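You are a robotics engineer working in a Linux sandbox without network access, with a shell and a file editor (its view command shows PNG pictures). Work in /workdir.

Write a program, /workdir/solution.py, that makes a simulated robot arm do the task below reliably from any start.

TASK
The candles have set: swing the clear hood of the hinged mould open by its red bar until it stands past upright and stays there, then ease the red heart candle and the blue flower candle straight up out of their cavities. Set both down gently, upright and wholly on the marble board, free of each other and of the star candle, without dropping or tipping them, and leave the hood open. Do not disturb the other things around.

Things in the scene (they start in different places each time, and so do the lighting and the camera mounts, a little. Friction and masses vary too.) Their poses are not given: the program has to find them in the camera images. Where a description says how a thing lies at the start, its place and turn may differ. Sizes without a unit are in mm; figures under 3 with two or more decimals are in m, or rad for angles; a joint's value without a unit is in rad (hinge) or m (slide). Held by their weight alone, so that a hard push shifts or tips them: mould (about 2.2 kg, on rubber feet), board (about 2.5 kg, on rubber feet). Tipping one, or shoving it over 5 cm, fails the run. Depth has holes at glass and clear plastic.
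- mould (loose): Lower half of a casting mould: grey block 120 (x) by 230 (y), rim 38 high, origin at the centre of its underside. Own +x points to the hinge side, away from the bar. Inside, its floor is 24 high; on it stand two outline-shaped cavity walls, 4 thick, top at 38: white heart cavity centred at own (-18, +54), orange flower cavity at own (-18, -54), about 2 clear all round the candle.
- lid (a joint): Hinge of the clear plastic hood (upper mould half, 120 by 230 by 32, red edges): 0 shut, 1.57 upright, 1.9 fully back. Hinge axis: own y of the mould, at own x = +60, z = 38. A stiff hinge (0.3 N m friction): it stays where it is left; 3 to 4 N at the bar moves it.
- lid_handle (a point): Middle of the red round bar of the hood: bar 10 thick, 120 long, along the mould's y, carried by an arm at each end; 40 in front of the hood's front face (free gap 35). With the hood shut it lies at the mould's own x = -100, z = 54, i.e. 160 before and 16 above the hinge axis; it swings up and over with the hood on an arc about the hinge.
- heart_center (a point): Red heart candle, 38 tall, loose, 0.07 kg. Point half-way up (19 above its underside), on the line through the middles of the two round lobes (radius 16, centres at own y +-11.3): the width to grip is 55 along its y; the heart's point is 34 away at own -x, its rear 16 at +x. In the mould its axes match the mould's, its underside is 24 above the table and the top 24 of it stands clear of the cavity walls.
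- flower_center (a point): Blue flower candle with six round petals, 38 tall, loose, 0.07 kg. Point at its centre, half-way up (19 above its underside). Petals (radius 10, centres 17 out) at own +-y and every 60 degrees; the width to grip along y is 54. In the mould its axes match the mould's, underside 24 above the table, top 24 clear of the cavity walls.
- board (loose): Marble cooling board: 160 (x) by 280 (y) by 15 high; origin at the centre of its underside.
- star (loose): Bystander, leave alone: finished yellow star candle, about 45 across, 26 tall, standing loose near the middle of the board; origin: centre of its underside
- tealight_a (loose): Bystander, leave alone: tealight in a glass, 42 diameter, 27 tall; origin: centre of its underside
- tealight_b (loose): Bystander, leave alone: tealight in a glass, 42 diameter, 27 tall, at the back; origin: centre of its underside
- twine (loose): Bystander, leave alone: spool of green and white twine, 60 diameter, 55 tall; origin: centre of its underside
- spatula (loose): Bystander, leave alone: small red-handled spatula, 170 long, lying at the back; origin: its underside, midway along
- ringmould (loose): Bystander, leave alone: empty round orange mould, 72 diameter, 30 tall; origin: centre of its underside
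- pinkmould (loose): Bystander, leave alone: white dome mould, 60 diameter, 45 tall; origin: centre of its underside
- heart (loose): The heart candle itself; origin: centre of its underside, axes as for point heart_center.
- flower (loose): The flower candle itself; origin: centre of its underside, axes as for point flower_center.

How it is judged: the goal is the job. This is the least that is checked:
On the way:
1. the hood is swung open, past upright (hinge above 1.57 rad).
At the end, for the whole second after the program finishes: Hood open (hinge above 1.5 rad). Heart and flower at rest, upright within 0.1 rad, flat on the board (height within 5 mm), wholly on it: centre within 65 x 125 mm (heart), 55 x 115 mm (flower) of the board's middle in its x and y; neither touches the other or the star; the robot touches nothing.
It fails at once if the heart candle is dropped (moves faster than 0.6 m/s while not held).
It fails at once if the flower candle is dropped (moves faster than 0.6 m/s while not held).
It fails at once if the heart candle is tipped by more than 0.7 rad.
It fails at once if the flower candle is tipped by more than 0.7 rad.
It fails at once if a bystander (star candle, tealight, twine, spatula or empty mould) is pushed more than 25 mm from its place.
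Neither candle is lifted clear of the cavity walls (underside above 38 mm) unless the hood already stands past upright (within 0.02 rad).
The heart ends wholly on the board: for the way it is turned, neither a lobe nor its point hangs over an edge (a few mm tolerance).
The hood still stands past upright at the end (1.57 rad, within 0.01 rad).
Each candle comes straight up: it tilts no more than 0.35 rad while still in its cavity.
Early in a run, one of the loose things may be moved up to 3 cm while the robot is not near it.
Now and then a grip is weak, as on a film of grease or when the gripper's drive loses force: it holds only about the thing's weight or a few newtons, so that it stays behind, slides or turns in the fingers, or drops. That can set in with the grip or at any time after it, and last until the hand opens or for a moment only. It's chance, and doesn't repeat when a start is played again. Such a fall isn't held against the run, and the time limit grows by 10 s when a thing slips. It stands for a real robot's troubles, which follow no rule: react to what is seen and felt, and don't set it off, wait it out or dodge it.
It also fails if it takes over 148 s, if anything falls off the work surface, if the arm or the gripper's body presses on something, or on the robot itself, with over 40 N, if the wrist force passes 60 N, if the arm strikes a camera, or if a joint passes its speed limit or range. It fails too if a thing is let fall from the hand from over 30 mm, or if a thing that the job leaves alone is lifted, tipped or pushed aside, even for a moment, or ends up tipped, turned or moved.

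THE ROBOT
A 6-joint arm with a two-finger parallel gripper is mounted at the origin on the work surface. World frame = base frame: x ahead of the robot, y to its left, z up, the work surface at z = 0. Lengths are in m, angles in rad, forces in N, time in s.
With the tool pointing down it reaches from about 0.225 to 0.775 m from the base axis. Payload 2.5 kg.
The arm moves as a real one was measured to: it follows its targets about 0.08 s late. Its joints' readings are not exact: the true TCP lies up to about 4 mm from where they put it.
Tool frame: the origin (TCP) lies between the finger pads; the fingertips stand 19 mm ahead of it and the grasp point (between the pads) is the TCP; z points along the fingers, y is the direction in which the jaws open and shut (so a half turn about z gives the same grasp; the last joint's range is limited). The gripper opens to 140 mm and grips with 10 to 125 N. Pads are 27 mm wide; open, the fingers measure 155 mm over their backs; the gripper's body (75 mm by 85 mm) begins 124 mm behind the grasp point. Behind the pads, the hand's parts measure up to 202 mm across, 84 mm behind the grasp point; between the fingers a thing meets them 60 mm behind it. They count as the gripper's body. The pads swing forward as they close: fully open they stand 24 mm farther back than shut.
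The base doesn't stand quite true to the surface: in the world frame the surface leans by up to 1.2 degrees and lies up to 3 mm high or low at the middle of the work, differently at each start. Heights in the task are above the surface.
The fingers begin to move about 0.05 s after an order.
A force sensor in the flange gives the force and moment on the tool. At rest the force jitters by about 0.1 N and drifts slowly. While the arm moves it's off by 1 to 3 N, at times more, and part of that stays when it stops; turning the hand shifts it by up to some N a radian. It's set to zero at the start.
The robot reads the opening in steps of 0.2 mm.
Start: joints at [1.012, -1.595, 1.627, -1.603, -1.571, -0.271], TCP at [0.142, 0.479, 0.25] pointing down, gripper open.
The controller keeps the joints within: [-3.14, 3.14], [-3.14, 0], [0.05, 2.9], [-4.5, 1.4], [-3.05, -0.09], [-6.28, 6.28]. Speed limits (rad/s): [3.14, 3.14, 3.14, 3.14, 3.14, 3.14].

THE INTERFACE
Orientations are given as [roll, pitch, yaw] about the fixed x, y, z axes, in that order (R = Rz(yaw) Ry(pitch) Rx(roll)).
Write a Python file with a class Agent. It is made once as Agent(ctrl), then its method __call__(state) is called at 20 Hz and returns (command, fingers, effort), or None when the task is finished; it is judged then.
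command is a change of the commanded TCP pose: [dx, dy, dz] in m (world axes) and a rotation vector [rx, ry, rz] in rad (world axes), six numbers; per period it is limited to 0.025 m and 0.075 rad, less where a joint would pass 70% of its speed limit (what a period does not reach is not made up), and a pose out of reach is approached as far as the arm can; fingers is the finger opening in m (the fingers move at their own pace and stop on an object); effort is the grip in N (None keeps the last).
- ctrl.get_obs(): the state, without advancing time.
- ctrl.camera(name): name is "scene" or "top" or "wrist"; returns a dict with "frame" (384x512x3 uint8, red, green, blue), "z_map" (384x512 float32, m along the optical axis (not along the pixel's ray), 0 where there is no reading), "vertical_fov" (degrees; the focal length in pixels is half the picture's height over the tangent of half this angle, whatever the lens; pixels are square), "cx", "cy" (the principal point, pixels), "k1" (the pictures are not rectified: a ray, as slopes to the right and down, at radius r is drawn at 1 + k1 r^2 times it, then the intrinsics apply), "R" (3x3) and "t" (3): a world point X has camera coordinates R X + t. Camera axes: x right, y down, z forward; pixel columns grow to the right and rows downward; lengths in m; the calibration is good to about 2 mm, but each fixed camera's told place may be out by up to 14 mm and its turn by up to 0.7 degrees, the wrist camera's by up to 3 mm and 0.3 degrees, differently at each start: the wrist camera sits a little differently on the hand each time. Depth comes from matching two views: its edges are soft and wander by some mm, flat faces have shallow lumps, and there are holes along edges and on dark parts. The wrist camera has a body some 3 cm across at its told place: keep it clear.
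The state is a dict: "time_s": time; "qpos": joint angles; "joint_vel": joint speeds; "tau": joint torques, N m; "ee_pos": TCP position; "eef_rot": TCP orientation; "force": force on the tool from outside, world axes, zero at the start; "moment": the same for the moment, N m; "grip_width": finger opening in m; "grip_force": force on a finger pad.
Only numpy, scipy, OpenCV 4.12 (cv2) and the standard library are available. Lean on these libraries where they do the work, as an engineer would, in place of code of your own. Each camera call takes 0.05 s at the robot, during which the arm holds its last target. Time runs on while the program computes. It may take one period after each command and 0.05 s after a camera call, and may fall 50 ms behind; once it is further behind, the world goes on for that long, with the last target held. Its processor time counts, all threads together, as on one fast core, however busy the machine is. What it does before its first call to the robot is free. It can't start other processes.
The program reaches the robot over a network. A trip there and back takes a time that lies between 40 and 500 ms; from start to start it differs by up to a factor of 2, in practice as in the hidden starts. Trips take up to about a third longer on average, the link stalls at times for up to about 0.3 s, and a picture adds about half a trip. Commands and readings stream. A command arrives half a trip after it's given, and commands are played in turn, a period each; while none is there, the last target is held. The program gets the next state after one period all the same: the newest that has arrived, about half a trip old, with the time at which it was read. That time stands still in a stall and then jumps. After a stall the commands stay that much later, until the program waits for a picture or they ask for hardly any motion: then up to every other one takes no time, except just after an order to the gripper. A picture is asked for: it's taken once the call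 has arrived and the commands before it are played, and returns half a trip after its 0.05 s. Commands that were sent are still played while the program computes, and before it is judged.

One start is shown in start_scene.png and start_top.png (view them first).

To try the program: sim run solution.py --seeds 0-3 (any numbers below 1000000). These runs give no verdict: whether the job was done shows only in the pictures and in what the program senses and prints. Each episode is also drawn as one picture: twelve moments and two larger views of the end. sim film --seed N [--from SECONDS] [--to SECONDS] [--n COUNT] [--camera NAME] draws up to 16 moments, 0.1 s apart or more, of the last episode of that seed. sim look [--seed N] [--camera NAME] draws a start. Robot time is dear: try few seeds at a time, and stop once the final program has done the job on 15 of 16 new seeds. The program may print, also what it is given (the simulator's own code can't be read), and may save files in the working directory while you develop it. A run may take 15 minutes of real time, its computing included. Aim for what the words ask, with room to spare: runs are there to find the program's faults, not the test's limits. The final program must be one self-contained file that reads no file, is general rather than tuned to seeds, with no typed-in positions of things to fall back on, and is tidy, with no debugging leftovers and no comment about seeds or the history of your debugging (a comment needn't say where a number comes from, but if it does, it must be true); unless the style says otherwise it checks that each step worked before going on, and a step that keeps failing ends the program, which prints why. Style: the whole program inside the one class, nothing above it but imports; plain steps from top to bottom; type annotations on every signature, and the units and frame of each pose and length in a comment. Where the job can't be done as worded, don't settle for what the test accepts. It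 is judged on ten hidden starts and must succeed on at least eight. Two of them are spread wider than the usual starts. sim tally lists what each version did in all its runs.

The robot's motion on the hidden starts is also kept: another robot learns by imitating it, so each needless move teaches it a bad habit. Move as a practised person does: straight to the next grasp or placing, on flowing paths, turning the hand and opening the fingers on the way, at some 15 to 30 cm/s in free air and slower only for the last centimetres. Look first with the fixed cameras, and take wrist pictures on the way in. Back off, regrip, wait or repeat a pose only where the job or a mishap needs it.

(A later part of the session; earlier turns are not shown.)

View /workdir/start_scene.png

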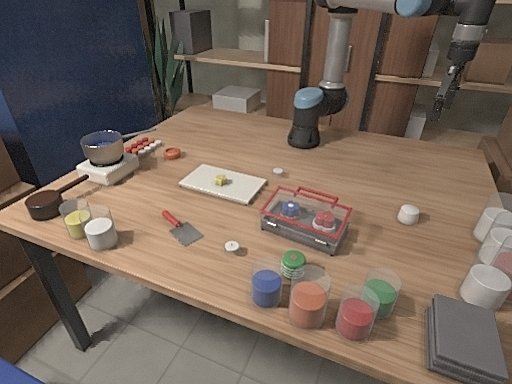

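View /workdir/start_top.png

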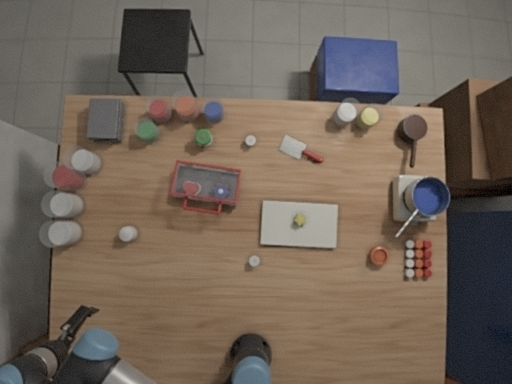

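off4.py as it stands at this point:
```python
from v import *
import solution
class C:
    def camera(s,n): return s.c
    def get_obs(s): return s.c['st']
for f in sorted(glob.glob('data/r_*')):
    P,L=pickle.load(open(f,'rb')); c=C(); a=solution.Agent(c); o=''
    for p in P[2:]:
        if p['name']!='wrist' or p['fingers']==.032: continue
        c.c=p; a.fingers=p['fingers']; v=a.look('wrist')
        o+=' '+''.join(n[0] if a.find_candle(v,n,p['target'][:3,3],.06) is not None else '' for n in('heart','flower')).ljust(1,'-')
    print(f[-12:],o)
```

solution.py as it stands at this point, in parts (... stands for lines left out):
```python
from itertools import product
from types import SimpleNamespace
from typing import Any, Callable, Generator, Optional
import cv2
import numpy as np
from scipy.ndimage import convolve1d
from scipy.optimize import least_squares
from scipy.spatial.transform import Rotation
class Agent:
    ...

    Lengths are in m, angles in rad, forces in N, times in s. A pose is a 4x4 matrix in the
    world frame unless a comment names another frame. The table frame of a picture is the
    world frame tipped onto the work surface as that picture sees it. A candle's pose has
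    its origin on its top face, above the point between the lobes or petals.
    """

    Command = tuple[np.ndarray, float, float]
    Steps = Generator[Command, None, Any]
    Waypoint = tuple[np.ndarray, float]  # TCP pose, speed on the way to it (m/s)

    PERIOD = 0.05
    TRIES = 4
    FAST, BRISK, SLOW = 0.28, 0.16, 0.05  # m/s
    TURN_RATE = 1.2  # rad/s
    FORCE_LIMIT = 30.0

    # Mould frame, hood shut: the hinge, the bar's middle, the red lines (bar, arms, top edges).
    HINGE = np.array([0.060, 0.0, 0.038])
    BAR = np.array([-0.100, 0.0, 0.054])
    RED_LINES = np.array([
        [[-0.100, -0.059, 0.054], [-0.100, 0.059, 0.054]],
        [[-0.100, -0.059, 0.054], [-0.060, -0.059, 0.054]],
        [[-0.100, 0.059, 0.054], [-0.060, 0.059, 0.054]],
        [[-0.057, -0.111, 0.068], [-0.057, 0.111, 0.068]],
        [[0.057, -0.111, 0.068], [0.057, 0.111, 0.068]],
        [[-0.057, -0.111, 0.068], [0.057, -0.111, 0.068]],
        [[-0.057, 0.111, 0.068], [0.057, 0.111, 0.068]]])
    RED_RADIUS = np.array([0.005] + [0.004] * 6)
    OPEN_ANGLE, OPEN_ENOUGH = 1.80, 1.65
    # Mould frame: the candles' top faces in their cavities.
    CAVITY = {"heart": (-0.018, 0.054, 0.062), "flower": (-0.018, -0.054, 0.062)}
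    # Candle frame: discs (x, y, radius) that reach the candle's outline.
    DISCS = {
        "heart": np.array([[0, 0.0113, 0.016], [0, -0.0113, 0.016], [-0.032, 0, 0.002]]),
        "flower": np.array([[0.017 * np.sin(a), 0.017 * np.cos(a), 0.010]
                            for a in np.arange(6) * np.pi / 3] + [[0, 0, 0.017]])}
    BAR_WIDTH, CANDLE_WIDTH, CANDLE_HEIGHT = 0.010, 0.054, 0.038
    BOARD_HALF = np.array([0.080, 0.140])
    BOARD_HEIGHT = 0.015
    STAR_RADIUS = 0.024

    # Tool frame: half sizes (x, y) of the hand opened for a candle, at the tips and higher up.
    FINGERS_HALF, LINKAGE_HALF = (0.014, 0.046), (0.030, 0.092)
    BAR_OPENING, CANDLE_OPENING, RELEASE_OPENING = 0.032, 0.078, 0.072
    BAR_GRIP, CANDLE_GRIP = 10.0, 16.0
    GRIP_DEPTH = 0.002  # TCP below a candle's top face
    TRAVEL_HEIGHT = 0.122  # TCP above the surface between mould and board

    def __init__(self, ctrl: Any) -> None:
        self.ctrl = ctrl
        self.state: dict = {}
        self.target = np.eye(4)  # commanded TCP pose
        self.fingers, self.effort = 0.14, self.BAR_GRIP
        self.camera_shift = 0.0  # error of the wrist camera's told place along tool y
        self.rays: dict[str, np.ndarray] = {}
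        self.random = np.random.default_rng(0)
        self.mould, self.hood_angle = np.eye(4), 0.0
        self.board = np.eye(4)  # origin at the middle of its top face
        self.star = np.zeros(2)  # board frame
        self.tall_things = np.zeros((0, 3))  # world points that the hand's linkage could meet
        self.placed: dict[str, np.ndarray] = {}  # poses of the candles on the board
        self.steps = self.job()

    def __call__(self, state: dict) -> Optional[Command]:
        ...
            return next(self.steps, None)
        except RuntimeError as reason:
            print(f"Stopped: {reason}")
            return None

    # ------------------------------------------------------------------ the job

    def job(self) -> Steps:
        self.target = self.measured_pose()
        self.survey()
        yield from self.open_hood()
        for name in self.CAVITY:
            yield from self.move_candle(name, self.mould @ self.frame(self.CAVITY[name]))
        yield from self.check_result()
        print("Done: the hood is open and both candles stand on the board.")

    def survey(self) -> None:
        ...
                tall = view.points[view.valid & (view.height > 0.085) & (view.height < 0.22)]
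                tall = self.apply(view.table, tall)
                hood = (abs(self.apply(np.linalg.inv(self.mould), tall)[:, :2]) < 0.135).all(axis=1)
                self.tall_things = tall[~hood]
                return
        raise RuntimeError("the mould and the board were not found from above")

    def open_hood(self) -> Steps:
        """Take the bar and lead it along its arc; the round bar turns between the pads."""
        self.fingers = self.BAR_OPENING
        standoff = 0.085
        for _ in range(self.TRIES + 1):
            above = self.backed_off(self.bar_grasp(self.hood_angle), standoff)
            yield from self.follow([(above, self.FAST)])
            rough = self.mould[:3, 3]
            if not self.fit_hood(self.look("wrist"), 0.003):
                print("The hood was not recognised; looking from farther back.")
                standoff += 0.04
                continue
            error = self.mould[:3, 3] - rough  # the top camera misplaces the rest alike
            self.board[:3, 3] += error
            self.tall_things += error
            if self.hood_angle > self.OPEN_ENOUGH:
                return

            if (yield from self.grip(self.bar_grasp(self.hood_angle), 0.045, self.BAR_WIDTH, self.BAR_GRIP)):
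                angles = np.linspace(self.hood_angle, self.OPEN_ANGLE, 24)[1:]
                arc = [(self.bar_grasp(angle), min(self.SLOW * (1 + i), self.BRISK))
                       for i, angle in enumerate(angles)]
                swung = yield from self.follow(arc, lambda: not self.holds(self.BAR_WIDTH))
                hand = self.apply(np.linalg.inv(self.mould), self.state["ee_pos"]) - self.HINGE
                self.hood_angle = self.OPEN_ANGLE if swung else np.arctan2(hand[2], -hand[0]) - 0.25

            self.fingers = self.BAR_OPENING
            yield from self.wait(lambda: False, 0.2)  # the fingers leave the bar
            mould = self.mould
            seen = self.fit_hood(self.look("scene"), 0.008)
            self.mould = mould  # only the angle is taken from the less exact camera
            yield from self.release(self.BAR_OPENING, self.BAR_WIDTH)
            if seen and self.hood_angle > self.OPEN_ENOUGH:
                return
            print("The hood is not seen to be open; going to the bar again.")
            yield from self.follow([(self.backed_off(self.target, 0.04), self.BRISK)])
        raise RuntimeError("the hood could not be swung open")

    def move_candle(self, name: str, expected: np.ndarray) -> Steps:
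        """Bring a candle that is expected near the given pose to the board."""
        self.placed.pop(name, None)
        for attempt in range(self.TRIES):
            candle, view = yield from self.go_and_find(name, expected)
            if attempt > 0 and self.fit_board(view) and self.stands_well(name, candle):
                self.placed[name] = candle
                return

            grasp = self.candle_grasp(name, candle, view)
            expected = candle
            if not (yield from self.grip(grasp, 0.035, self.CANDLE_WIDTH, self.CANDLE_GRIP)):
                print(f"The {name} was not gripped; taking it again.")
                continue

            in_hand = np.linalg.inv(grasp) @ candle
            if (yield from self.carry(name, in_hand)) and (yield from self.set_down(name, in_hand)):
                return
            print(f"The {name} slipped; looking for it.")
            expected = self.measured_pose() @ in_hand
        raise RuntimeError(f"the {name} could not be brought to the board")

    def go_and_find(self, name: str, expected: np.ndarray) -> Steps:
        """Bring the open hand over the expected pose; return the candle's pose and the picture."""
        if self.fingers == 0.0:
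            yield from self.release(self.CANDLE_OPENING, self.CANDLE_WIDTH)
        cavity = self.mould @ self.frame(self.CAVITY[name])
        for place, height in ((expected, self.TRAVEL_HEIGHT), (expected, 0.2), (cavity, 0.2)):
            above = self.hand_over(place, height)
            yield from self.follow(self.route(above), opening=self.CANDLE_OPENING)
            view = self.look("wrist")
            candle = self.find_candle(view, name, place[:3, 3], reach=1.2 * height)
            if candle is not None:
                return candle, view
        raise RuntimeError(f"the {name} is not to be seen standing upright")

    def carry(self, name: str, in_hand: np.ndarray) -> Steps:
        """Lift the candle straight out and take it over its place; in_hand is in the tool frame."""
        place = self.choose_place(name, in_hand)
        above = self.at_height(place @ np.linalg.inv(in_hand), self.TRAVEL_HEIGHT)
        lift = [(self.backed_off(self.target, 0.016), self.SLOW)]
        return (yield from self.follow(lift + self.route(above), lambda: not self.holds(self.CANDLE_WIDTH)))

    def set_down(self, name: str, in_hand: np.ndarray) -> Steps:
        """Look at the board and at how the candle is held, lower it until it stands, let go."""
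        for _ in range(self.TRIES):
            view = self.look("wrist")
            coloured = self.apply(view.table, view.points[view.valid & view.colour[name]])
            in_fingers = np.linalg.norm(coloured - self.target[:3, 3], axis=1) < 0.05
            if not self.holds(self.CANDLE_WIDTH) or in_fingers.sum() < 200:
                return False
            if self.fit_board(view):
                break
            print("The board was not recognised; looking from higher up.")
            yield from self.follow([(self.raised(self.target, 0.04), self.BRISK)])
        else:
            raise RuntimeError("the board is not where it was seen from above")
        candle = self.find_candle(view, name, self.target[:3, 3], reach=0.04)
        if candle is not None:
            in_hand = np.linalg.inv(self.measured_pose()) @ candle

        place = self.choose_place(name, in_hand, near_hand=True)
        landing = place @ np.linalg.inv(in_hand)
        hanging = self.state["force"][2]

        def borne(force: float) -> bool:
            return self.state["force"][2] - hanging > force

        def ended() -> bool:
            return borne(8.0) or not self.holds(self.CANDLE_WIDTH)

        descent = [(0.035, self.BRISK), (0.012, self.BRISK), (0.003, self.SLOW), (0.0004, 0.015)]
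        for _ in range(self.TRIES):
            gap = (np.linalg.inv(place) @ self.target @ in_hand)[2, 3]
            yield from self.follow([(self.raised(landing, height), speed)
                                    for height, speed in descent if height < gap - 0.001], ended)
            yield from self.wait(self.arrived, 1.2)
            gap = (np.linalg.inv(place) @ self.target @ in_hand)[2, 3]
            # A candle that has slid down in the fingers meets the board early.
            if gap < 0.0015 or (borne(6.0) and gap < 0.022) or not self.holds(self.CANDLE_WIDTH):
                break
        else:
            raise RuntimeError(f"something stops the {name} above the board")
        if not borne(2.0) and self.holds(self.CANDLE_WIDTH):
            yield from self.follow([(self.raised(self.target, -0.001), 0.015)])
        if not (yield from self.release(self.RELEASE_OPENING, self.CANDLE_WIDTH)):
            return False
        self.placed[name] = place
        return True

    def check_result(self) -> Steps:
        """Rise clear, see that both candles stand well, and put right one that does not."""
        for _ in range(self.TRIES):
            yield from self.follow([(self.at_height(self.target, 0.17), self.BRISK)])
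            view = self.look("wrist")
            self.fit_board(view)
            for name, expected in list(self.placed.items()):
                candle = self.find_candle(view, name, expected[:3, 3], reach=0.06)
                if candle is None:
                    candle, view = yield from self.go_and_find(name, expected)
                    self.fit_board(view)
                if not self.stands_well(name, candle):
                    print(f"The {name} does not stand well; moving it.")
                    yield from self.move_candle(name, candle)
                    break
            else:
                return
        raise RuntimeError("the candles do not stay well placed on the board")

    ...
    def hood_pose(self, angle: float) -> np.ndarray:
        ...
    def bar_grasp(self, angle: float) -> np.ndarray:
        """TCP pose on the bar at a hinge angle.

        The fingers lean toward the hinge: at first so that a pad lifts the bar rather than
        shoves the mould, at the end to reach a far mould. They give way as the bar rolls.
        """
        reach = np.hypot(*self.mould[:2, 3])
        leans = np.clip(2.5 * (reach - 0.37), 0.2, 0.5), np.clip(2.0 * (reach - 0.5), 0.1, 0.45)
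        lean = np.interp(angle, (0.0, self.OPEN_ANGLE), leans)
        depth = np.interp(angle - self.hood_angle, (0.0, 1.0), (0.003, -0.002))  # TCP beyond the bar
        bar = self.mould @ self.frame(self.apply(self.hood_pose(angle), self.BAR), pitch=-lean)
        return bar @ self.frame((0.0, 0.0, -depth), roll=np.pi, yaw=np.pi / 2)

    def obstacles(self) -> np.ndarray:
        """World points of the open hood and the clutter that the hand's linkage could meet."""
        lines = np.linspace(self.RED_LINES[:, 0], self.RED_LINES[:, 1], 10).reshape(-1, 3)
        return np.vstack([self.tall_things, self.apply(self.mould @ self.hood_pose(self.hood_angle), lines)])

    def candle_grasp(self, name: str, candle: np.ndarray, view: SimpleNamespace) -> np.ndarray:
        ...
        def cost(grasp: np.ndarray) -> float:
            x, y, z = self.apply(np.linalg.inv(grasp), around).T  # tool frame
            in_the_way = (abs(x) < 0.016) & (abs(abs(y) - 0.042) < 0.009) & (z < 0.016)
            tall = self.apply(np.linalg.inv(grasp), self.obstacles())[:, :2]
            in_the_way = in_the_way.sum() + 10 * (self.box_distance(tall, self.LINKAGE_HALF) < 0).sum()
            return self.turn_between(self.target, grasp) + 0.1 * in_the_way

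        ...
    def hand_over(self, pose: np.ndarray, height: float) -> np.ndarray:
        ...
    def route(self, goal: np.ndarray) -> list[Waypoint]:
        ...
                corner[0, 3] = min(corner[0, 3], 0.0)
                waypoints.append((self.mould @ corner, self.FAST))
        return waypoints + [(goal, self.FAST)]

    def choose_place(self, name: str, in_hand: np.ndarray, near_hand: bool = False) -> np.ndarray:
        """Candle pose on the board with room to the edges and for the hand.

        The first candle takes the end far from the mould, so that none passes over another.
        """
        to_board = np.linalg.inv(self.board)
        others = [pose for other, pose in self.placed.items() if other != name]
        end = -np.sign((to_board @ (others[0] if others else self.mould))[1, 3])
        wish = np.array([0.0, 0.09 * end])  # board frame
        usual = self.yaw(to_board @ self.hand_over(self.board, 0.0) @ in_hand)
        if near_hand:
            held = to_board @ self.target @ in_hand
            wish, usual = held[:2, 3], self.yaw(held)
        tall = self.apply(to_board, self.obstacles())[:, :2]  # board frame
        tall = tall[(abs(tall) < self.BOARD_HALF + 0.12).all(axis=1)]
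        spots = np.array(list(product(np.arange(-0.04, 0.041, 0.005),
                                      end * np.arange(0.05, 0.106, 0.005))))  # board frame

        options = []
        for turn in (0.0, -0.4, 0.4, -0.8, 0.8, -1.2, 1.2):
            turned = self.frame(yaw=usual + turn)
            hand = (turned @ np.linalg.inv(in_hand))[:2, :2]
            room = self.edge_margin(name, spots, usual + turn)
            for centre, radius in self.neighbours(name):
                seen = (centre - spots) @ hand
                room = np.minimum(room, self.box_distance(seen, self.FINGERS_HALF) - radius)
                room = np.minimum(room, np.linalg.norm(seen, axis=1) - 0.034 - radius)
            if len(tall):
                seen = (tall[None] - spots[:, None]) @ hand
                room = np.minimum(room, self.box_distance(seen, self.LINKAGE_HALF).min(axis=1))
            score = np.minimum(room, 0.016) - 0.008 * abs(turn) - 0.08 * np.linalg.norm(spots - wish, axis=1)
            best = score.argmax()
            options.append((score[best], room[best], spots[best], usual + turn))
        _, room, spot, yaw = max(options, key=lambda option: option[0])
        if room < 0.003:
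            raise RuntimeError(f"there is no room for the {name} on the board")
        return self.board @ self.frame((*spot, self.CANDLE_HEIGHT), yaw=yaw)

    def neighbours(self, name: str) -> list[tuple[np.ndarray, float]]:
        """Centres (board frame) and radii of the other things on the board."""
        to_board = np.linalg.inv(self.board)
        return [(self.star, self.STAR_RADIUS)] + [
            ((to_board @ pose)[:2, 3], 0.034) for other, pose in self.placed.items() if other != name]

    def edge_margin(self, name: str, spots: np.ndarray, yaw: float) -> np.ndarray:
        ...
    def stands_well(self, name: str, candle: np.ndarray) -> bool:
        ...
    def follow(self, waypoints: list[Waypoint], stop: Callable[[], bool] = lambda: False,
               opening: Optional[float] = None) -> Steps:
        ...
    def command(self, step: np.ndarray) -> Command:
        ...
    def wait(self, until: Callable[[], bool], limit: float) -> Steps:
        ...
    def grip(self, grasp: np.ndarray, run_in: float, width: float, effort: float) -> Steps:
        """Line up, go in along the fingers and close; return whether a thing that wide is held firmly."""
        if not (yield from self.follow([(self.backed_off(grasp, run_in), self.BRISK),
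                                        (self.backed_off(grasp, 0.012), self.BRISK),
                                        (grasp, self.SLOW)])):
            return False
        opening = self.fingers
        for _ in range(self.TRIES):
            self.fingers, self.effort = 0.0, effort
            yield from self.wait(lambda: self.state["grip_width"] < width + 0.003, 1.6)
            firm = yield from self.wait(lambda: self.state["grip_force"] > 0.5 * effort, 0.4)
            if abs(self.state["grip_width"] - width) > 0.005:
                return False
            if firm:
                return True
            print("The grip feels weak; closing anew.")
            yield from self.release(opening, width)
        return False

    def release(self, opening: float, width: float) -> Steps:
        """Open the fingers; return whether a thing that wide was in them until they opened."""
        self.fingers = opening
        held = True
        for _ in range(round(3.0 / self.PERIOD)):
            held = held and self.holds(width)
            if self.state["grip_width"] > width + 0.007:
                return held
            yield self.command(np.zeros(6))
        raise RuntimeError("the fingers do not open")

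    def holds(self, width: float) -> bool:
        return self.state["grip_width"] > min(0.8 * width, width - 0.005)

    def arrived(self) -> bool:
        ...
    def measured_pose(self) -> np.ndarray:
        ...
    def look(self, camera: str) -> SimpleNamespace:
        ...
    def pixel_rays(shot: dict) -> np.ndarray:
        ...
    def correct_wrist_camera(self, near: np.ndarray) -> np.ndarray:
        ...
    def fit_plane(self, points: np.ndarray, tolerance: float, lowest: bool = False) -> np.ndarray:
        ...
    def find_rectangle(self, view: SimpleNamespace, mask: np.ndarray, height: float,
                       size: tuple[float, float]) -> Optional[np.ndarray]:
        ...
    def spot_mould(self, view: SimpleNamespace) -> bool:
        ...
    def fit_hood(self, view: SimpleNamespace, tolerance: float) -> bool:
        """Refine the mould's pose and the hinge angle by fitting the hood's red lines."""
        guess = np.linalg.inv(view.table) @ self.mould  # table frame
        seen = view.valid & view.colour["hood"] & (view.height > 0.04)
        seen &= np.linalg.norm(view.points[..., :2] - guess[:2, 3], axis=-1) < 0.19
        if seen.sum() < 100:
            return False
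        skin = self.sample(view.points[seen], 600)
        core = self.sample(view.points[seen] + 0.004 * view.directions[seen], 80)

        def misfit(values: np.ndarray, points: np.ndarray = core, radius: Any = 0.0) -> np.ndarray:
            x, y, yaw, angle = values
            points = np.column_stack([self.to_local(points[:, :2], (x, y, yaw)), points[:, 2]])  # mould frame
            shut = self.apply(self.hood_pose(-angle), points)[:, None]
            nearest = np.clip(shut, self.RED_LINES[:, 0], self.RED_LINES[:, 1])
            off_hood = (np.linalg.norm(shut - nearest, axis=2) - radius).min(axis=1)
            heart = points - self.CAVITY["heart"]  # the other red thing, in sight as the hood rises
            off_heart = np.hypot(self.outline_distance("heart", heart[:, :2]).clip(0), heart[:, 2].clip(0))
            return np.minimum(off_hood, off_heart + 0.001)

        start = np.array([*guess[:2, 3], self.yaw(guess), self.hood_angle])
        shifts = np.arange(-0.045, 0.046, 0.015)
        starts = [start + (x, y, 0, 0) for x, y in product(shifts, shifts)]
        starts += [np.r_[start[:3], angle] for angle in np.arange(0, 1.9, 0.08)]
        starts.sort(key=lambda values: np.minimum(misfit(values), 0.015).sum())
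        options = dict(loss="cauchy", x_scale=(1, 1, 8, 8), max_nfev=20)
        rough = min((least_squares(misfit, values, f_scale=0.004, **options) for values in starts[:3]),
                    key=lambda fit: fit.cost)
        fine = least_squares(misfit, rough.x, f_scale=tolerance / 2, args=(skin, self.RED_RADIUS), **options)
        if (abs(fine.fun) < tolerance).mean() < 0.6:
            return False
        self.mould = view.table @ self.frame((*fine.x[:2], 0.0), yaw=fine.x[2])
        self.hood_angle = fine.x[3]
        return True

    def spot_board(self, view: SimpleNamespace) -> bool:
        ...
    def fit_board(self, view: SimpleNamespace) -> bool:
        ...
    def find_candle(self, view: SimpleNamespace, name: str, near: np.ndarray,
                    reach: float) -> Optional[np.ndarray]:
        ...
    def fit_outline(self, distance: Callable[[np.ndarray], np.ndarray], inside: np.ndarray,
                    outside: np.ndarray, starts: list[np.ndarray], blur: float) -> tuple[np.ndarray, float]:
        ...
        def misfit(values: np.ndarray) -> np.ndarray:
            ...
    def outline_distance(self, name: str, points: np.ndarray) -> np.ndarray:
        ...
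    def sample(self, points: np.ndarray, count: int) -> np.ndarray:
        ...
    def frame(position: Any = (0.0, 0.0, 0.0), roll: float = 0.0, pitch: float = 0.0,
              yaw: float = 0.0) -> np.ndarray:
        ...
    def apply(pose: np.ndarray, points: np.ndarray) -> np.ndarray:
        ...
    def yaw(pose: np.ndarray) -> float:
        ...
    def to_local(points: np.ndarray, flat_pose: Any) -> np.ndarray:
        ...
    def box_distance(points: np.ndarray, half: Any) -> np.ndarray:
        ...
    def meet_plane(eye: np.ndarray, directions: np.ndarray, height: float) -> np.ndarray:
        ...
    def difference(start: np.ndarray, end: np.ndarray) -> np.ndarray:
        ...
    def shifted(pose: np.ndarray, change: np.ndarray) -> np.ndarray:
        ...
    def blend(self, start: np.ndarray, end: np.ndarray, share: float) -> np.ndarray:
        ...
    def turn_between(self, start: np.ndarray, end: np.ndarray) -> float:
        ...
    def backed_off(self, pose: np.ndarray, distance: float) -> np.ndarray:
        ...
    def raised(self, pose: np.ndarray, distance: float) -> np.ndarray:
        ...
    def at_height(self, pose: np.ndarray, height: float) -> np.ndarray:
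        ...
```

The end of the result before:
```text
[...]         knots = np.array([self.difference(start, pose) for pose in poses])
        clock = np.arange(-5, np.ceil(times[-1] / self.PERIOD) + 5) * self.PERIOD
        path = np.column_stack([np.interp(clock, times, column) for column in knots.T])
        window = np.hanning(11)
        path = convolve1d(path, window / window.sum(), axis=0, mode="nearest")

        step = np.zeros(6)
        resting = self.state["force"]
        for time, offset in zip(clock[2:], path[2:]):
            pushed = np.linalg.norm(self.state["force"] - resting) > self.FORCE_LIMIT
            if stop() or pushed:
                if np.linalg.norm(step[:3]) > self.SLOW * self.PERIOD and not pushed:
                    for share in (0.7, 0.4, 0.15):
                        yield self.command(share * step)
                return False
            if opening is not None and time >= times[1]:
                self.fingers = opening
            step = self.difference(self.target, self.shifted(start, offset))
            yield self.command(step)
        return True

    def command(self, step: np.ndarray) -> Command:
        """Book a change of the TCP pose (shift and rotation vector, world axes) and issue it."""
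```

```bash
cd /workdir; python3 - <<'E'
exec(open('ed.py').read())
rep('''    PERIOD = 0.05
    TRIES = 4
''','''    PERIOD = 0.05  # s
    PATIENCE = 2.5  # s allowed for an order to show in the readings
    TRIES = 4
''')
rep("FORCE_LIMIT = 30.0","FORCE_LIMIT = 30.0  # N of change at the wrist that ends a move")
rep("    # Mould frame, hood shut:","    # Mould frame, m, hood shut:")
rep("OPEN_ANGLE, OPEN_ENOUGH = 1.80, 1.65","OPEN_ANGLE, OPEN_ENOUGH = 1.80, 1.65  # hinge, rad: aimed at, accepted")
rep("# Mould frame: the candles'","# Mould frame, m: the candles'")
rep("# Candle frame: discs","# Candle frame, m: discs")
rep("0.010, 0.054, 0.038\n","0.010, 0.054, 0.038  # m\n")
rep("np.array([0.080, 0.140])\n    BOARD_HEIGHT = 0.015\n    STAR_RADIUS = 0.024\n","np.array([0.080, 0.140])  # board frame, m\n    BOARD_HEIGHT = 0.015  # m\n    STAR_RADIUS, CANDLE_RADIUS = 0.024, 0.034  # m, of circles that enclose them\n")
rep("- 0.034 - radius","- self.CANDLE_RADIUS - radius")
rep('''        return [(self.star, self.STAR_RADIUS)] + [
            ((to_board @ pose)[:2, 3], 0.034) for other, pose in self.placed.items() if other != name]''','''        return [(self.star, self.STAR_RADIUS)] + [((to_board @ pose)[:2, 3], self.CANDLE_RADIUS)
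                                                  for other, pose in self.placed.items() if other != name]''')
rep("# Tool frame: half sizes","# Tool frame, m: half sizes")
rep("0.032, 0.078, 0.072\n","0.032, 0.078, 0.072  # m\n")
rep("= 10.0, 16.0\n","= 10.0, 16.0  # N\n")
rep("# TCP below a candle's","# m, TCP below a candle's")
rep("# TCP above the surface","# m, TCP above the surface")
rep("0.14, self.BAR_GRIP\n","0.14, self.BAR_GRIP  # commanded opening (m) and grip (N)\n")
rep("# error of the wrist camera's","# m, error of the wrist camera's")
rep("self.hood_angle = np.eye(4), 0.0\n","self.hood_angle = np.eye(4), 0.0  # origin on its underside; hinge, rad\n")
rep("np.zeros(2)  # board frame","np.zeros(2)  # board frame, m")
rep("    Steps = Gen","    Steps = Gen")
rep("    Command = tuple[np.ndarray, float, float]\n","    Command = tuple[np.ndarray, float, float]  # pose change, finger opening (m), grip (N)\n")
rep('''    def job(self) -> Steps:
''','''    def job(self) -> Steps:
        """The whole job, one command per period."""
''')
between("    def open_hood","    def move_candle",'''    def open_hood(self) -> Steps:
        """Look at the hood from close by, swing it open by its bar and see that it stays."""
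        self.fingers = self.BAR_OPENING
        standoff = 0.085  # m from the bar, along the fingers
        for _ in range(self.TRIES):
            above = self.backed_off(self.bar_grasp(self.hood_angle), standoff)
            yield from self.follow([(above, self.FAST)])
            rough = self.mould[:3, 3]
            if not self.fit_hood(self.look("wrist"), 0.003):
                print("The hood was not recognised; looking from farther back.")
                standoff += 0.04
                continue
            error = self.mould[:3, 3] - rough  # the top camera misplaces the rest alike
            self.board[:3, 3] += error
            self.tall_things += error
            if self.hood_angle > self.OPEN_ENOUGH:
                return

            grasp = self.bar_grasp(self.hood_angle)
            if (yield from self.grip(grasp, 0.045, self.BAR_WIDTH, self.BAR_GRIP)):
                yield from self.swing_bar()
            if (yield from self.hood_stays_open()):
                return
            print("The hood is not seen to be open; going to the bar again.")
            yield from self.follow([(self.backed_off(self.target, 0.04), self.BRISK)])
        raise RuntimeError("the hood could not be swung open")

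    def swing_bar(self) -> Steps:
        """Lead the gripped bar along its arc, and note the hinge angle at which it is left."""
        angles = np.linspace(self.hood_angle, self.OPEN_ANGLE, 24)[1:]
        arc = [(self.bar_grasp(angle), min(self.SLOW * (1 + i), self.BRISK))
               for i, angle in enumerate(angles)]
        if (yield from self.follow(arc, lambda: not self.holds(self.BAR_WIDTH))):
            self.hood_angle = self.OPEN_ANGLE
        else:  # the bar stayed somewhat behind the hand
            hand = self.apply(np.linalg.inv(self.mould), self.state["ee_pos"]) - self.HINGE  # mould axes
            self.hood_angle = np.arctan2(hand[2], -hand[0]) - 0.25

    def hood_stays_open(self) -> Steps:
        """Let go of the bar; return whether the hood is then seen to stand past upright."""
        self.fingers = self.BAR_OPENING
        yield from self.wait(lambda: False, 0.2)  # the fingers leave the bar
        mould = self.mould
        seen = self.fit_hood(self.look("scene"), 0.008)
        self.mould = mould  # only the angle is taken from the less exact camera
        yield from self.release(self.BAR_OPENING, self.BAR_WIDTH)
        return seen and self.hood_angle > self.OPEN_ENOUGH

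''')
rep("in_hand = np.linalg.inv(grasp) @ candle\n","in_hand = np.linalg.inv(grasp) @ candle  # tool frame\n")
rep('''        for place, height in ((expected, self.TRAVEL_HEIGHT), (expected, 0.2), (cavity, 0.2)):
''','''        views = (expected, self.TRAVEL_HEIGHT), (expected, 0.2), (cavity, 0.2)  # pose, TCP height (m)
        for place, height in views:
''')
rep('''        lift = [(self.backed_off(self.target, 0.016), self.SLOW)]
        return (yield from self.follow(lift + self.route(above), lambda''','''        path = [(self.backed_off(self.target, 0.016), self.SLOW)] + self.route(above)
        return (yield from self.follow(path, lambda''')
rep('''"""Look at the board and at how the candle is held, lower it until it stands, let go."""''','''"""Look at the board and at how the candle is held (in_hand, tool frame), lower it, let go."""''')
between("        landing = place @ np.linalg.inv(in_hand)\n","    def check_result",'''        yield from self.lower(place @ np.linalg.inv(in_hand))
        if not (yield from self.release(self.RELEASE_OPENING, self.CANDLE_WIDTH)):
            return False
        self.placed[name] = place
        return True

    def lower(self, landing: np.ndarray) -> Steps:
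        """Go down to the TCP pose at which the candle stands, or until it is borne or lost."""
        hanging = self.state["force"][2]

        def borne(force: float) -> bool:
            return self.state["force"][2] - hanging > force

        def lost() -> bool:
            return not self.holds(self.CANDLE_WIDTH)

        def gap() -> float:
            return float((self.target - landing)[:3, 3] @ self.mould[:3, 2])

        # Heights above the landing pose (m), and speeds on the way to them (m/s).
        descent = [(0.035, self.BRISK), (0.012, self.BRISK), (0.003, self.SLOW), (0.0004, 0.015)]
        for _ in range(self.TRIES):
            path = [(self.raised(landing, height), speed) for height, speed in descent if height < gap()]
            yield from self.follow(path, lambda: borne(8.0) or lost())
            yield from self.wait(self.arrived, self.PATIENCE)
            if lost() or (borne(6.0) and gap() < 0.022):  # one that slid down meets the board early
                return
            if gap() < 0.0015:
                if not borne(2.0):
                    yield from self.follow([(self.raised(self.target, -0.001), 0.015)])
                return
        raise RuntimeError("something stops the candle above the board")

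''')
rep('width + 0.003, 1.6)','width + 0.003, self.PATIENCE)')
rep('0.5 * effort, 0.4)','0.5 * effort, 0.6)')
rep("round(3.0 / self.PERIOD)","round(self.PATIENCE / self.PERIOD)")
rep('''        return self.state["grip_width"] > min(0.8 * width, width - 0.005)''','''        """Whether a thing of that width (m) still keeps the fingers apart."""
        return self.state["grip_width"] > 0.7 * width''')
rep("reach = np.hypot(*self.mould[:2, 3])\n","reach = np.hypot(*self.mould[:2, 3])  # m from the base axis\n")
rep("# TCP beyond the bar","# m past the bar")
rep('''        return np.vstack([self.tall_things, self.apply(self.mould @ self.hood_pose(self.hood_angle), lines)])''','''        hood = self.apply(self.mould @ self.hood_pose(self.hood_angle), lines)
        return np.vstack([self.tall_things, hood])''')
rep('''            in_the_way = (abs(x) < 0.016) & (abs(abs(y) - 0.042) < 0.009) & (z < 0.016)
            tall = self.apply(np.linalg.inv(grasp), self.obstacles())[:, :2]
            in_the_way = in_the_way.sum() + 10 * (self.box_distance(tall, self.LINKAGE_HALF) < 0).sum()
            return self.turn_between(self.target, grasp) + 0.1 * in_the_way
''','''            at_tips = (abs(x) < 0.016) & (abs(abs(y) - 0.042) < 0.009) & (z < 0.016)
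            tall = self.apply(np.linalg.inv(grasp), self.obstacles())[:, :2]  # tool frame
            at_linkage = self.box_distance(tall, self.LINKAGE_HALF) < 0
            return self.turn_between(self.target, grasp) + 0.1 * at_tips.sum() + at_linkage.sum()
''')
rep('''so that none passes over another.
''','''so that none passes over another.
        in_hand is the candle's pose in the tool frame; near_hand prefers the spot below it.
''')
rep('''            score = np.minimum(room, 0.016) - 0.008 * abs(turn) - 0.08 * np.linalg.norm(spots - wish, axis=1)
''','''            detour = np.linalg.norm(spots - wish, axis=1) + 0.1 * abs(turn)
            score = np.minimum(room, 0.016) - 0.08 * detour
''')
rep("room = self.edge_margin(name, spots, usual + turn)\n","room = self.edge_margin(name, spots, usual + turn)  # m to the nearest edge or thing\n")
rep('''"""Line up, go in along the fingers and close; return whether a thing that wide is held firmly."""''','''"""Line up run_in (m) short, go in and close; return whether that width (m) is held firmly."""''')
rep('''by fitting the hood's red lines."""''','''by fitting the red lines within tolerance (m)."""''')
rep('''            points = np.column_stack([self.to_local(points[:, :2], (x, y, yaw)), points[:, 2]])  # mould frame
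''','''            points = np.c_[self.to_local(points[:, :2], (x, y, yaw)), points[:, 2]]  # mould frame
''')
rep('''        skin = self.sample(view.points[seen], 600)
''','''        # Table frame: points on the red parts' skin, and the same pushed into their core.
        skin = self.sample(view.points[seen], 600)
''')
save()
E
sed -n 455,760p solution.py; python3 -m pyflakes solution.py 2>&1 | head; python3 off4.py | head -3
```

```bash
cd /workdir; sim run solution.py --seeds 100-107
```

```text
        if not (yield from self.follow([(self.backed_off(grasp, run_in), self.BRISK),
                                        (self.backed_off(grasp, 0.012), self.BRISK),
                                        (grasp, self.SLOW)])):
            return False
        opening = self.fingers
        for _ in range(self.TRIES):
            self.fingers, self.effort = 0.0, effort
            yield from self.wait(lambda: self.state["grip_width"] < width + 0.003, self.PATIENCE)
            firm = yield from self.wait(lambda: self.state["grip_force"] > 0.5 * effort, 0.6)
            if abs(self.state["grip_width"] - width) > 0.005:
                return False
            if firm:
                return True
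            print("The grip feels weak; closing anew.")
            yield from self.release(opening, width)
        return False

    def release(self, opening: float, width: float) -> Steps:
        """Open the fingers; return whether a thing that wide was in them until they opened."""
        self.fingers = opening
        held = True
        for _ in range(round(self.PATIENCE / self.PERIOD)):
            held = held and self.holds(width)
            if self.state["grip_width"] > width + 0.007:
                return held
            yield self.command(np.zeros(6))
        raise RuntimeError("the fingers do not open")

    def holds(self, width: float) -> bool:
        """Whether a thing of that width (m) still keeps the fingers apart."""
        return self.state["grip_width"] > 0.7 * width

    def arrived(self) -> bool:
        """Whether the readings have caught up with a hand that has come to rest at its target."""
        return bool(np.linalg.norm(self.state["ee_pos"] - self.target[:3, 3]) < 0.002
                    and np.abs(self.state["joint_vel"]).max() < 0.008)

    def measured_pose(self) -> np.ndarray:
        return self.frame(self.state["ee_pos"], *self.state["eef_rot"])

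    # ------------------------------------------------------------------ seeing

    def look(self, camera: str) -> SimpleNamespace:
        """Take a picture: per pixel a point in the table frame and colour classes."""
        shot = self.ctrl.camera(camera)
        self.state = self.ctrl.get_obs()
        if np.linalg.norm(self.state["ee_pos"] - self.target[:3, 3]) > 0.008:
            self.target = self.measured_pose()  # the arm did not reach its target
        depth = shot["z_map"]
        if camera not in self.rays:
            self.rays[camera] = self.pixel_rays(shot)
        eye = -shot["R"].T @ shot["t"]
        directions = self.rays[camera] @ shot["R"]
        points = eye + directions * depth[..., None]
        valid = depth > 0
        if camera == "wrist":
            shift = self.correct_wrist_camera(points[valid & (depth < 0.23)])
            eye, points = eye + shift, points + shift
            square = np.ones((3, 3))
            nearest = cv2.erode(np.where(valid, depth, np.float32(9)), square)
            valid &= cv2.dilate(depth, square) - nearest < 0.012  # drop the smear along edges

        low = points[::4, ::4][valid[::4, ::4]]
        table = self.fit_plane(low[abs(low[:, 2]) < 0.05], 0.003, lowest=True)
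        table = table @ self.frame((*np.linalg.inv(table)[:2, 3], 0.0))
        to_table = np.linalg.inv(table)
        points = self.apply(to_table, points)
        r, g, b = cv2.split(cv2.blur(shot["frame"], (2, 2)).astype(np.float32))
        light = np.maximum(r + g + b, 40)
        red = np.minimum(r - g, r - 2 * g + b) > 0.08 * light
        return SimpleNamespace(
            table=table, eye=self.apply(to_table, eye), directions=directions @ table[:3, :3],
            points=points, height=points[..., 2], valid=valid, hole=depth == 0,
            colour={"hood": red, "heart": red, "flower": b - np.maximum(r, g) > 0.05 * light,
                    "star": np.minimum(r, g) - b > 0.08 * light})

    @staticmethod
    def pixel_rays(shot: dict) -> np.ndarray:
        """Each pixel's ray in the camera frame, scaled to unit depth."""
        rows, columns = shot["z_map"].shape
        focal = rows / 2 / np.tan(np.radians(shot["vertical_fov"]) / 2)
        matrix = np.array([[focal, 0, shot["cx"]], [0, focal, shot["cy"]], [0, 0, 1]])
        pixels = np.dstack(np.meshgrid(np.arange(columns), np.arange(rows))).astype(float)
        slopes = cv2.undistortPoints(pixels.reshape(-1, 1, 2), matrix, np.array([shot["k1"], 0, 0, 0]))
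        return np.dstack([slopes.reshape(rows, columns, 2), np.ones((rows, columns))])

    def correct_wrist_camera(self, near: np.ndarray) -> np.ndarray:
        """World shift that centres the two pads, as the wrist camera sees them, on the TCP."""
        hand = self.measured_pose()
        x, y, z = self.apply(np.linalg.inv(hand), near).T  # tool frame
        half = self.state["grip_width"] / 2
        pads = [y[(abs(x) < 0.010) & (abs(z + 0.015) < 0.018) & (abs(y - side) < 0.006)]
                for side in (-half, half)]
        if self.fingers > 0 and min(map(len, pads)) > 30:
            self.camera_shift = (np.median(pads[0]) + np.median(pads[1])) / 2
        return -self.camera_shift * hand[:3, 1]

    def fit_plane(self, points: np.ndarray, tolerance: float, lowest: bool = False) -> np.ndarray:
        """Pose, z up, of the plane holding most of the points, or of the one they rest on."""
        if len(points) < 50:
            raise RuntimeError("a picture shows too little of the work surface")
        points = self.sample(points, 1500)
        a, b, c = points[self.random.integers(len(points), size=(3, 80))]
        normals = np.cross(b - a, c - a)
        normals /= np.copysign(np.linalg.norm(normals, axis=1) + 1e-12, normals[:, 2])[:, None]
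        above = points @ normals.T - (a * normals).sum(axis=1)
        votes = (abs(above) < tolerance).sum(axis=0) - 3 * lowest * (above < -2 * tolerance).sum(axis=0)
        above = above[:, np.where(normals[:, 2] > 0.5, votes, -np.inf).argmax()]
        for _ in range(3):
            face = points[abs(above) < tolerance]
            centre = face.mean(axis=0)
            normal = np.linalg.eigh((face - centre).T @ (face - centre))[1][:, 0]
            above = (points - centre) @ normal
        pose = self.frame(centre)
        pose[:3, :3] = Rotation.align_vectors(np.copysign(1, normal[2]) * normal, [0, 0, 1])[0].as_matrix()
        return pose

    def find_rectangle(self, view: SimpleNamespace, mask: np.ndarray, height: float,
                       size: tuple[float, float]) -> Optional[np.ndarray]:
        """Pose of the patch that best matches a level rectangle (x by y) at the given height."""
        mask = cv2.morphologyEx(mask.astype(np.uint8), cv2.MORPH_OPEN, np.ones((3, 3)))
        best, least = None, 0.07
        for contour in cv2.findContours(mask, cv2.RETR_EXTERNAL, cv2.CHAIN_APPROX_NONE)[0]:
            directions = view.directions[contour[:, 0, 1], contour[:, 0, 0]]
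            outline = self.meet_plane(view.eye, directions, height).astype(np.float32)
            centre, sides, degrees = cv2.minAreaRect(outline)
            unfilled = 1 - cv2.contourArea(outline) / max(np.prod(sides), 1e-9)
            misfit = abs(np.sort(sides) - size).sum() + 0.1 * unfilled
            if misfit < least:
                yaw = np.radians(degrees + 90 * (sides[0] > sides[1]))
                best, least = view.table @ self.frame((*centre, 0.0), yaw=yaw), misfit
        return best

    def spot_mould(self, view: SimpleNamespace) -> bool:
        """Find the mould by the hole that its clear hood leaves in the depth, and its red lines."""
        pose = self.find_rectangle(view, view.hole, 0.07, (0.115, 0.225))
        if pose is None:
            return False
        red = self.apply(np.linalg.inv(pose) @ view.table, view.points[view.valid & view.colour["hood"]])
        red = red[(abs(red[:, :2]) < (0.12, 0.07)).all(axis=1) & (red[:, 2] > 0.035)]
        if len(red) < 20:
            return False
        bar_side = np.percentile(red[:, 0], (3, 97)).sum()  # the bar sticks out
        self.mould = pose @ self.frame(yaw=np.pi * (bar_side > 0))
        return self.fit_hood(view, 0.008)

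    def fit_hood(self, view: SimpleNamespace, tolerance: float) -> bool:
        """Refine the mould's pose and the hinge angle by fitting the red lines within tolerance (m)."""
        guess = np.linalg.inv(view.table) @ self.mould  # table frame
        seen = view.valid & view.colour["hood"] & (view.height > 0.04)
        seen &= np.linalg.norm(view.points[..., :2] - guess[:2, 3], axis=-1) < 0.19
        if seen.sum() < 100:
            return False
        # Table frame: points on the red parts' skin, and the same pushed into their core.
        skin = self.sample(view.points[seen], 600)
        core = self.sample(view.points[seen] + 0.004 * view.directions[seen], 80)

        def misfit(values: np.ndarray, points: np.ndarray = core, radius: Any = 0.0) -> np.ndarray:
            x, y, yaw, angle = values
            points = np.c_[self.to_local(points[:, :2], (x, y, yaw)), points[:, 2]]  # mould frame
            shut = self.apply(self.hood_pose(-angle), points)[:, None]
            nearest = np.clip(shut, self.RED_LINES[:, 0], self.RED_LINES[:, 1])
            off_hood = (np.linalg.norm(shut - nearest, axis=2) - radius).min(axis=1)
            heart = points - self.CAVITY["heart"]  # the other red thing, in sight as the hood rises
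            off_heart = np.hypot(self.outline_distance("heart", heart[:, :2]).clip(0), heart[:, 2].clip(0))
            return np.minimum(off_hood, off_heart + 0.001)

        start = np.array([*guess[:2, 3], self.yaw(guess), self.hood_angle])
        shifts = np.arange(-0.045, 0.046, 0.015)
        starts = [start + (x, y, 0, 0) for x, y in product(shifts, shifts)]
        starts += [np.r_[start[:3], angle] for angle in np.arange(0, 1.9, 0.08)]
        starts.sort(key=lambda values: np.minimum(misfit(values), 0.015).sum())
        options = dict(loss="cauchy", x_scale=(1, 1, 8, 8), max_nfev=20)
        rough = min((least_squares(misfit, values, f_scale=0.004, **options) for values in starts[:3]),
                    key=lambda fit: fit.cost)
        fine = least_squares(misfit, rough.x, f_scale=tolerance / 2, args=(skin, self.RED_RADIUS), **options)
        if (abs(fine.fun) < tolerance).mean() < 0.6:
            return False
        self.mould = view.table @ self.frame((*fine.x[:2], 0.0), yaw=fine.x[2])
        self.hood_angle = fine.x[3]
        return True

    def spot_board(self, view: SimpleNamespace) -> bool:
        """Find the board as a low plateau of its size."""
        height = cv2.medianBlur(np.where(view.valid, view.height, 0).astype(np.float32), 3)
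        plateau = (height > self.BOARD_HEIGHT / 2) & (height < 0.024)
        pose = self.find_rectangle(view, plateau, self.BOARD_HEIGHT, 2 * self.BOARD_HALF)
        if pose is None:
            return False
        self.board = pose @ self.frame((0, 0, self.BOARD_HEIGHT))
        return self.fit_board(view)

    def fit_board(self, view: SimpleNamespace) -> bool:
        """Refine the board's pose and the star's place on it."""
        guess = np.linalg.inv(view.table) @ self.board  # table frame
        start = np.array([*guess[:2, 3], self.yaw(guess)])
        points, directions = view.points[view.valid][::3], view.directions[view.valid][::3]
        off_board = self.box_distance(self.to_local(points[:, :2], start), self.BOARD_HALF)
        top = points[(abs(points[:, 2] - self.BOARD_HEIGHT) < 0.004) & (off_board < 0.05)]
        beside = directions[(points[:, 2] < 0.005) & (off_board < 0.06)]
        if min(len(top), len(beside)) < 300:
            return False
        values, wrong = self.fit_outline(
            lambda p: self.box_distance(p, self.BOARD_HALF), self.sample(top[:, :2], 2000),
            self.meet_plane(view.eye, self.sample(beside, 2000), self.BOARD_HEIGHT), [start], 0.002)
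        if wrong > 0.06:
            return False
        self.board = view.table @ self.frame((*values[:2], np.median(top[:, 2])), yaw=values[2])
        star = view.points[view.valid & view.colour["star"] & (abs(view.height - 0.039) < 0.007)]
        star = self.to_local(star[:, :2], values)
        star = star[(abs(star) < self.BOARD_HALF).all(axis=1)]
        if len(star) > 30:
            low, high = np.percentile(star, (2, 98), axis=0)
            self.star = np.clip(self.star, high - 0.02, low + 0.02)  # the fingers may hide a part
        return True

    def find_candle(self, view: SimpleNamespace, name: str, near: np.ndarray,
                    reach: float) -> Optional[np.ndarray]:
        """Pose of the candle whose top face is seen within reach of a world point, if any."""
        near = self.apply(np.linalg.inv(view.table), near)
        mask = view.colour[name] & view.valid & (view.height > 0.025)
        count, labels, stats, _ = cv2.connectedComponentsWithStats(mask.astype(np.uint8))
        patches = [view.points[labels == i] for i in range(1, count) if stats[i, cv2.CC_STAT_AREA] > 250]
        patches.sort(key=lambda patch: np.linalg.norm(patch.mean(axis=0) - near))
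        for patch in patches:
            if np.linalg.norm(patch.mean(axis=0)[:2] - near[:2]) > reach:
                continue
            face = self.fit_plane(patch, 0.0015)  # table frame
            if face[2, 2] < np.cos(0.55):
                continue  # the side of a fallen candle
            if face[2, 2] > np.cos(0.07):
                face[:3, :3] = np.eye(3)  # within the depth's lumps of level
            to_face = np.linalg.inv(face)
            top = self.apply(to_face, patch)
            top = top[abs(top[:, 2]) < 0.0025, :2]
            below = view.valid & (view.points @ to_face[2, :3] + to_face[2, 3] < -0.004)
            beside = self.meet_plane(self.apply(to_face, view.eye), view.directions[below] @ face[:3, :3], 0.0)
            beside = beside[np.linalg.norm(beside, axis=1) < 0.042]
            if len(top) < 200 or cv2.contourArea(cv2.convexHull(top.astype(np.float32))) < 0.0014:
                continue
            yaws = np.arange(0, 2 * np.pi if name == "heart" else np.pi / 3, 0.2)
            behind = 0.004 if name == "heart" else 0.0  # origin from the middle of the face
            starts = [np.array([behind * np.cos(yaw), behind * np.sin(yaw), yaw]) for yaw in yaws]
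            values, wrong = self.fit_outline(lambda p: self.outline_distance(name, p),
                                             self.sample(top, 900), self.sample(beside, 1200), starts, 0.001)
            if wrong < 0.04:
                return view.table @ face @ self.frame((*values[:2], 0.0), yaw=values[2])
        return None

    def fit_outline(self, distance: Callable[[np.ndarray], np.ndarray], inside: np.ndarray,
                    outside: np.ndarray, starts: list[np.ndarray], blur: float) -> tuple[np.ndarray, float]:
        """Lay a flat shape (x, y, yaw) over the inside points and off the outside ones.

        Also returns the share of points left on the wrong side by more than the blur length.
        """
        points = np.vstack([inside, outside])
        sign = np.r_[np.ones(len(inside)), -np.ones(len(outside))]

        def misfit(values: np.ndarray) -> np.ndarray:
            return np.logaddexp(0, sign * distance(self.to_local(points, values)) / blur)

        start = min(starts, key=lambda values: misfit(values).sum())
        fit = least_squares(misfit, start, loss="soft_l1", x_scale=(1, 1, 20), ftol=1e-4, max_nfev=30)
        return fit.x, float((fit.fun > np.logaddexp(0, 1)).mean())

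    def outline_distance(self, name: str, points: np.ndarray) -> np.ndarray:
        """Signed distance of points (candle frame, x and y) from a candle's outline."""
        discs = self.DISCS[name]
        distance = (np.linalg.norm(points[..., None, :] - discs[:, :2], axis=-1) - discs[:, 2]).min(axis=-1)
        if name == "heart":  # a square on its corner joins the lobes and the point
            square = self.to_local(points, (-0.0113, 0.0, np.pi / 4))
            distance = np.minimum(distance, self.box_distance(square, (0.016, 0.016)))
        return distance

    def sample(self, points: np.ndarray, count: int) -> np.ndarray:
        """At most count of the points, evenly spread through the list."""
        return points[np.linspace(0, len(points) - 1, min(count, len(points))).astype(int)]

    # ------------------------------------------------------------------ geometry

    @staticmethod
    def frame(position: Any = (0.0, 0.0, 0.0), roll: float = 0.0, pitch: float = 0.0,
              yaw: float = 0.0) -> np.ndarray:
        pose = np.eye(4)
        pose[:3, :3] = Rotation.from_euler("xyz", (roll, pitch, yaw)).as_matrix()
        pose[:3, 3] = position
        return pose

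    @staticmethod
    def apply(pose: np.ndarray, points: np.ndarray) -> np.ndarray:
        return points @ pose[:3, :3].T + pose[:3, 3]

    @staticmethod
    def yaw(pose: np.ndarray) -> float:
        return float(np.arctan2(pose[1, 0], pose[0, 0]))

    @staticmethod
    def to_local(points: np.ndarray, flat_pose: Any) -> np.ndarray:
        """Points (x, y) in the frame of a flat pose (x, y, yaw)."""
        x, y, yaw = flat_pose
        return (points - (x, y)) @ np.array([[np.cos(yaw), -np.sin(yaw)], [np.sin(yaw), np.cos(yaw)]])

    @staticmethod
    def box_distance(points: np.ndarray, half: Any) -> np.ndarray:
        """Signed distance of points (x, y) from a rectangle about the origin."""
        x, y = abs(points[..., 0]) - half[0], abs(points[..., 1]) - half[1]
21485206.pkl  h h f f f
21500857.pkl  h h f f f
21501305.pkl  h h f f f
```

```text
seed 100: ran (36.43 s, 0.79 s of it while the program computed)
  peaks (forces smoothed over 0.04 s; joint_speed as a share of its limit): {'wrist_N': 14.49, 'joint_speed': 0.36}
  printed:
    The heart slipped; looking for it.
    Done: the hood is open and both candles stand on the board.
seed 101: ran (34.06 s, 0.75 s of it while the program computed)
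  peaks (forces smoothed over 0.04 s; joint_speed as a share of its limit): {'wrist_N': 11.82, 'joint_speed': 0.39}
  printed:
    Done: the hood is open and both candles stand on the board.
seed 102: ran (34.62 s, 0.78 s of it while the program computed)
  peaks (forces smoothed over 0.04 s; joint_speed as a share of its limit): {'wrist_N': 11.86, 'joint_speed': 0.37}
  printed:
    Done: the hood is open and both candles stand on the board.
seed 103: ran (35.94 s, 0.78 s of it while the program computed)
  peaks (forces smoothed over 0.04 s; joint_speed as a share of its limit): {'wrist_N': 15.78, 'joint_speed': 0.54}
  printed:
    Done: the hood is open and both candles stand on the board.
seed 104: ran (35.93 s, 0.69 s of it while the program computed)
  peaks (forces smoothed over 0.04 s; joint_speed as a share of its limit): {'wrist_N': 12.18, 'joint_speed': 0.36}
  printed:
    Done: the hood is open and both candles stand on the board.
seed 105: ran (29.89 s, 0.73 s of it while the program computed)
  peaks (forces smoothed over 0.04 s; joint_speed as a share of its limit): {'wrist_N': 14.69, 'joint_speed': 0.37}
  printed:
    Done: the hood is open and both candles stand on the board.
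seed 106: ran (32.96 s, 0.72 s of it while the program computed)
  peaks (forces smoothed over 0.04 s; joint_speed as a share of its limit): {'wrist_N': 12.69, 'joint_speed': 0.49}
  printed:
    Done: the hood is open and both candles stand on the board.
seed 107: ran (34.23 s, 0.78 s of it while the program computed)
  peaks (forces smoothed over 0.04 s; joint_speed as a share of its limit): {'wrist_N': 14.2, 'joint_speed': 0.37}
  printed:
    Done: the hood is open and both candles stand on the board.
seed 100 drawn, picture: /workdir/pics/film_27_100.png
seed 101 drawn, picture: /workdir/pics/film_27_101.png
seed 102 drawn, picture: /workdir/pics/film_27_102.png
seed 103 drawn, picture: /workdir/pics/film_27_103.png
seed 104 drawn, picture: /workdir/pics/film_27_104.png
seed 105 drawn, picture: /workdir/pics/film_27_105.png
seed 106 drawn, picture: /workdir/pics/film_27_106.png
seed 107 drawn, picture: /workdir/pics/film_27_107.png
8 run
```

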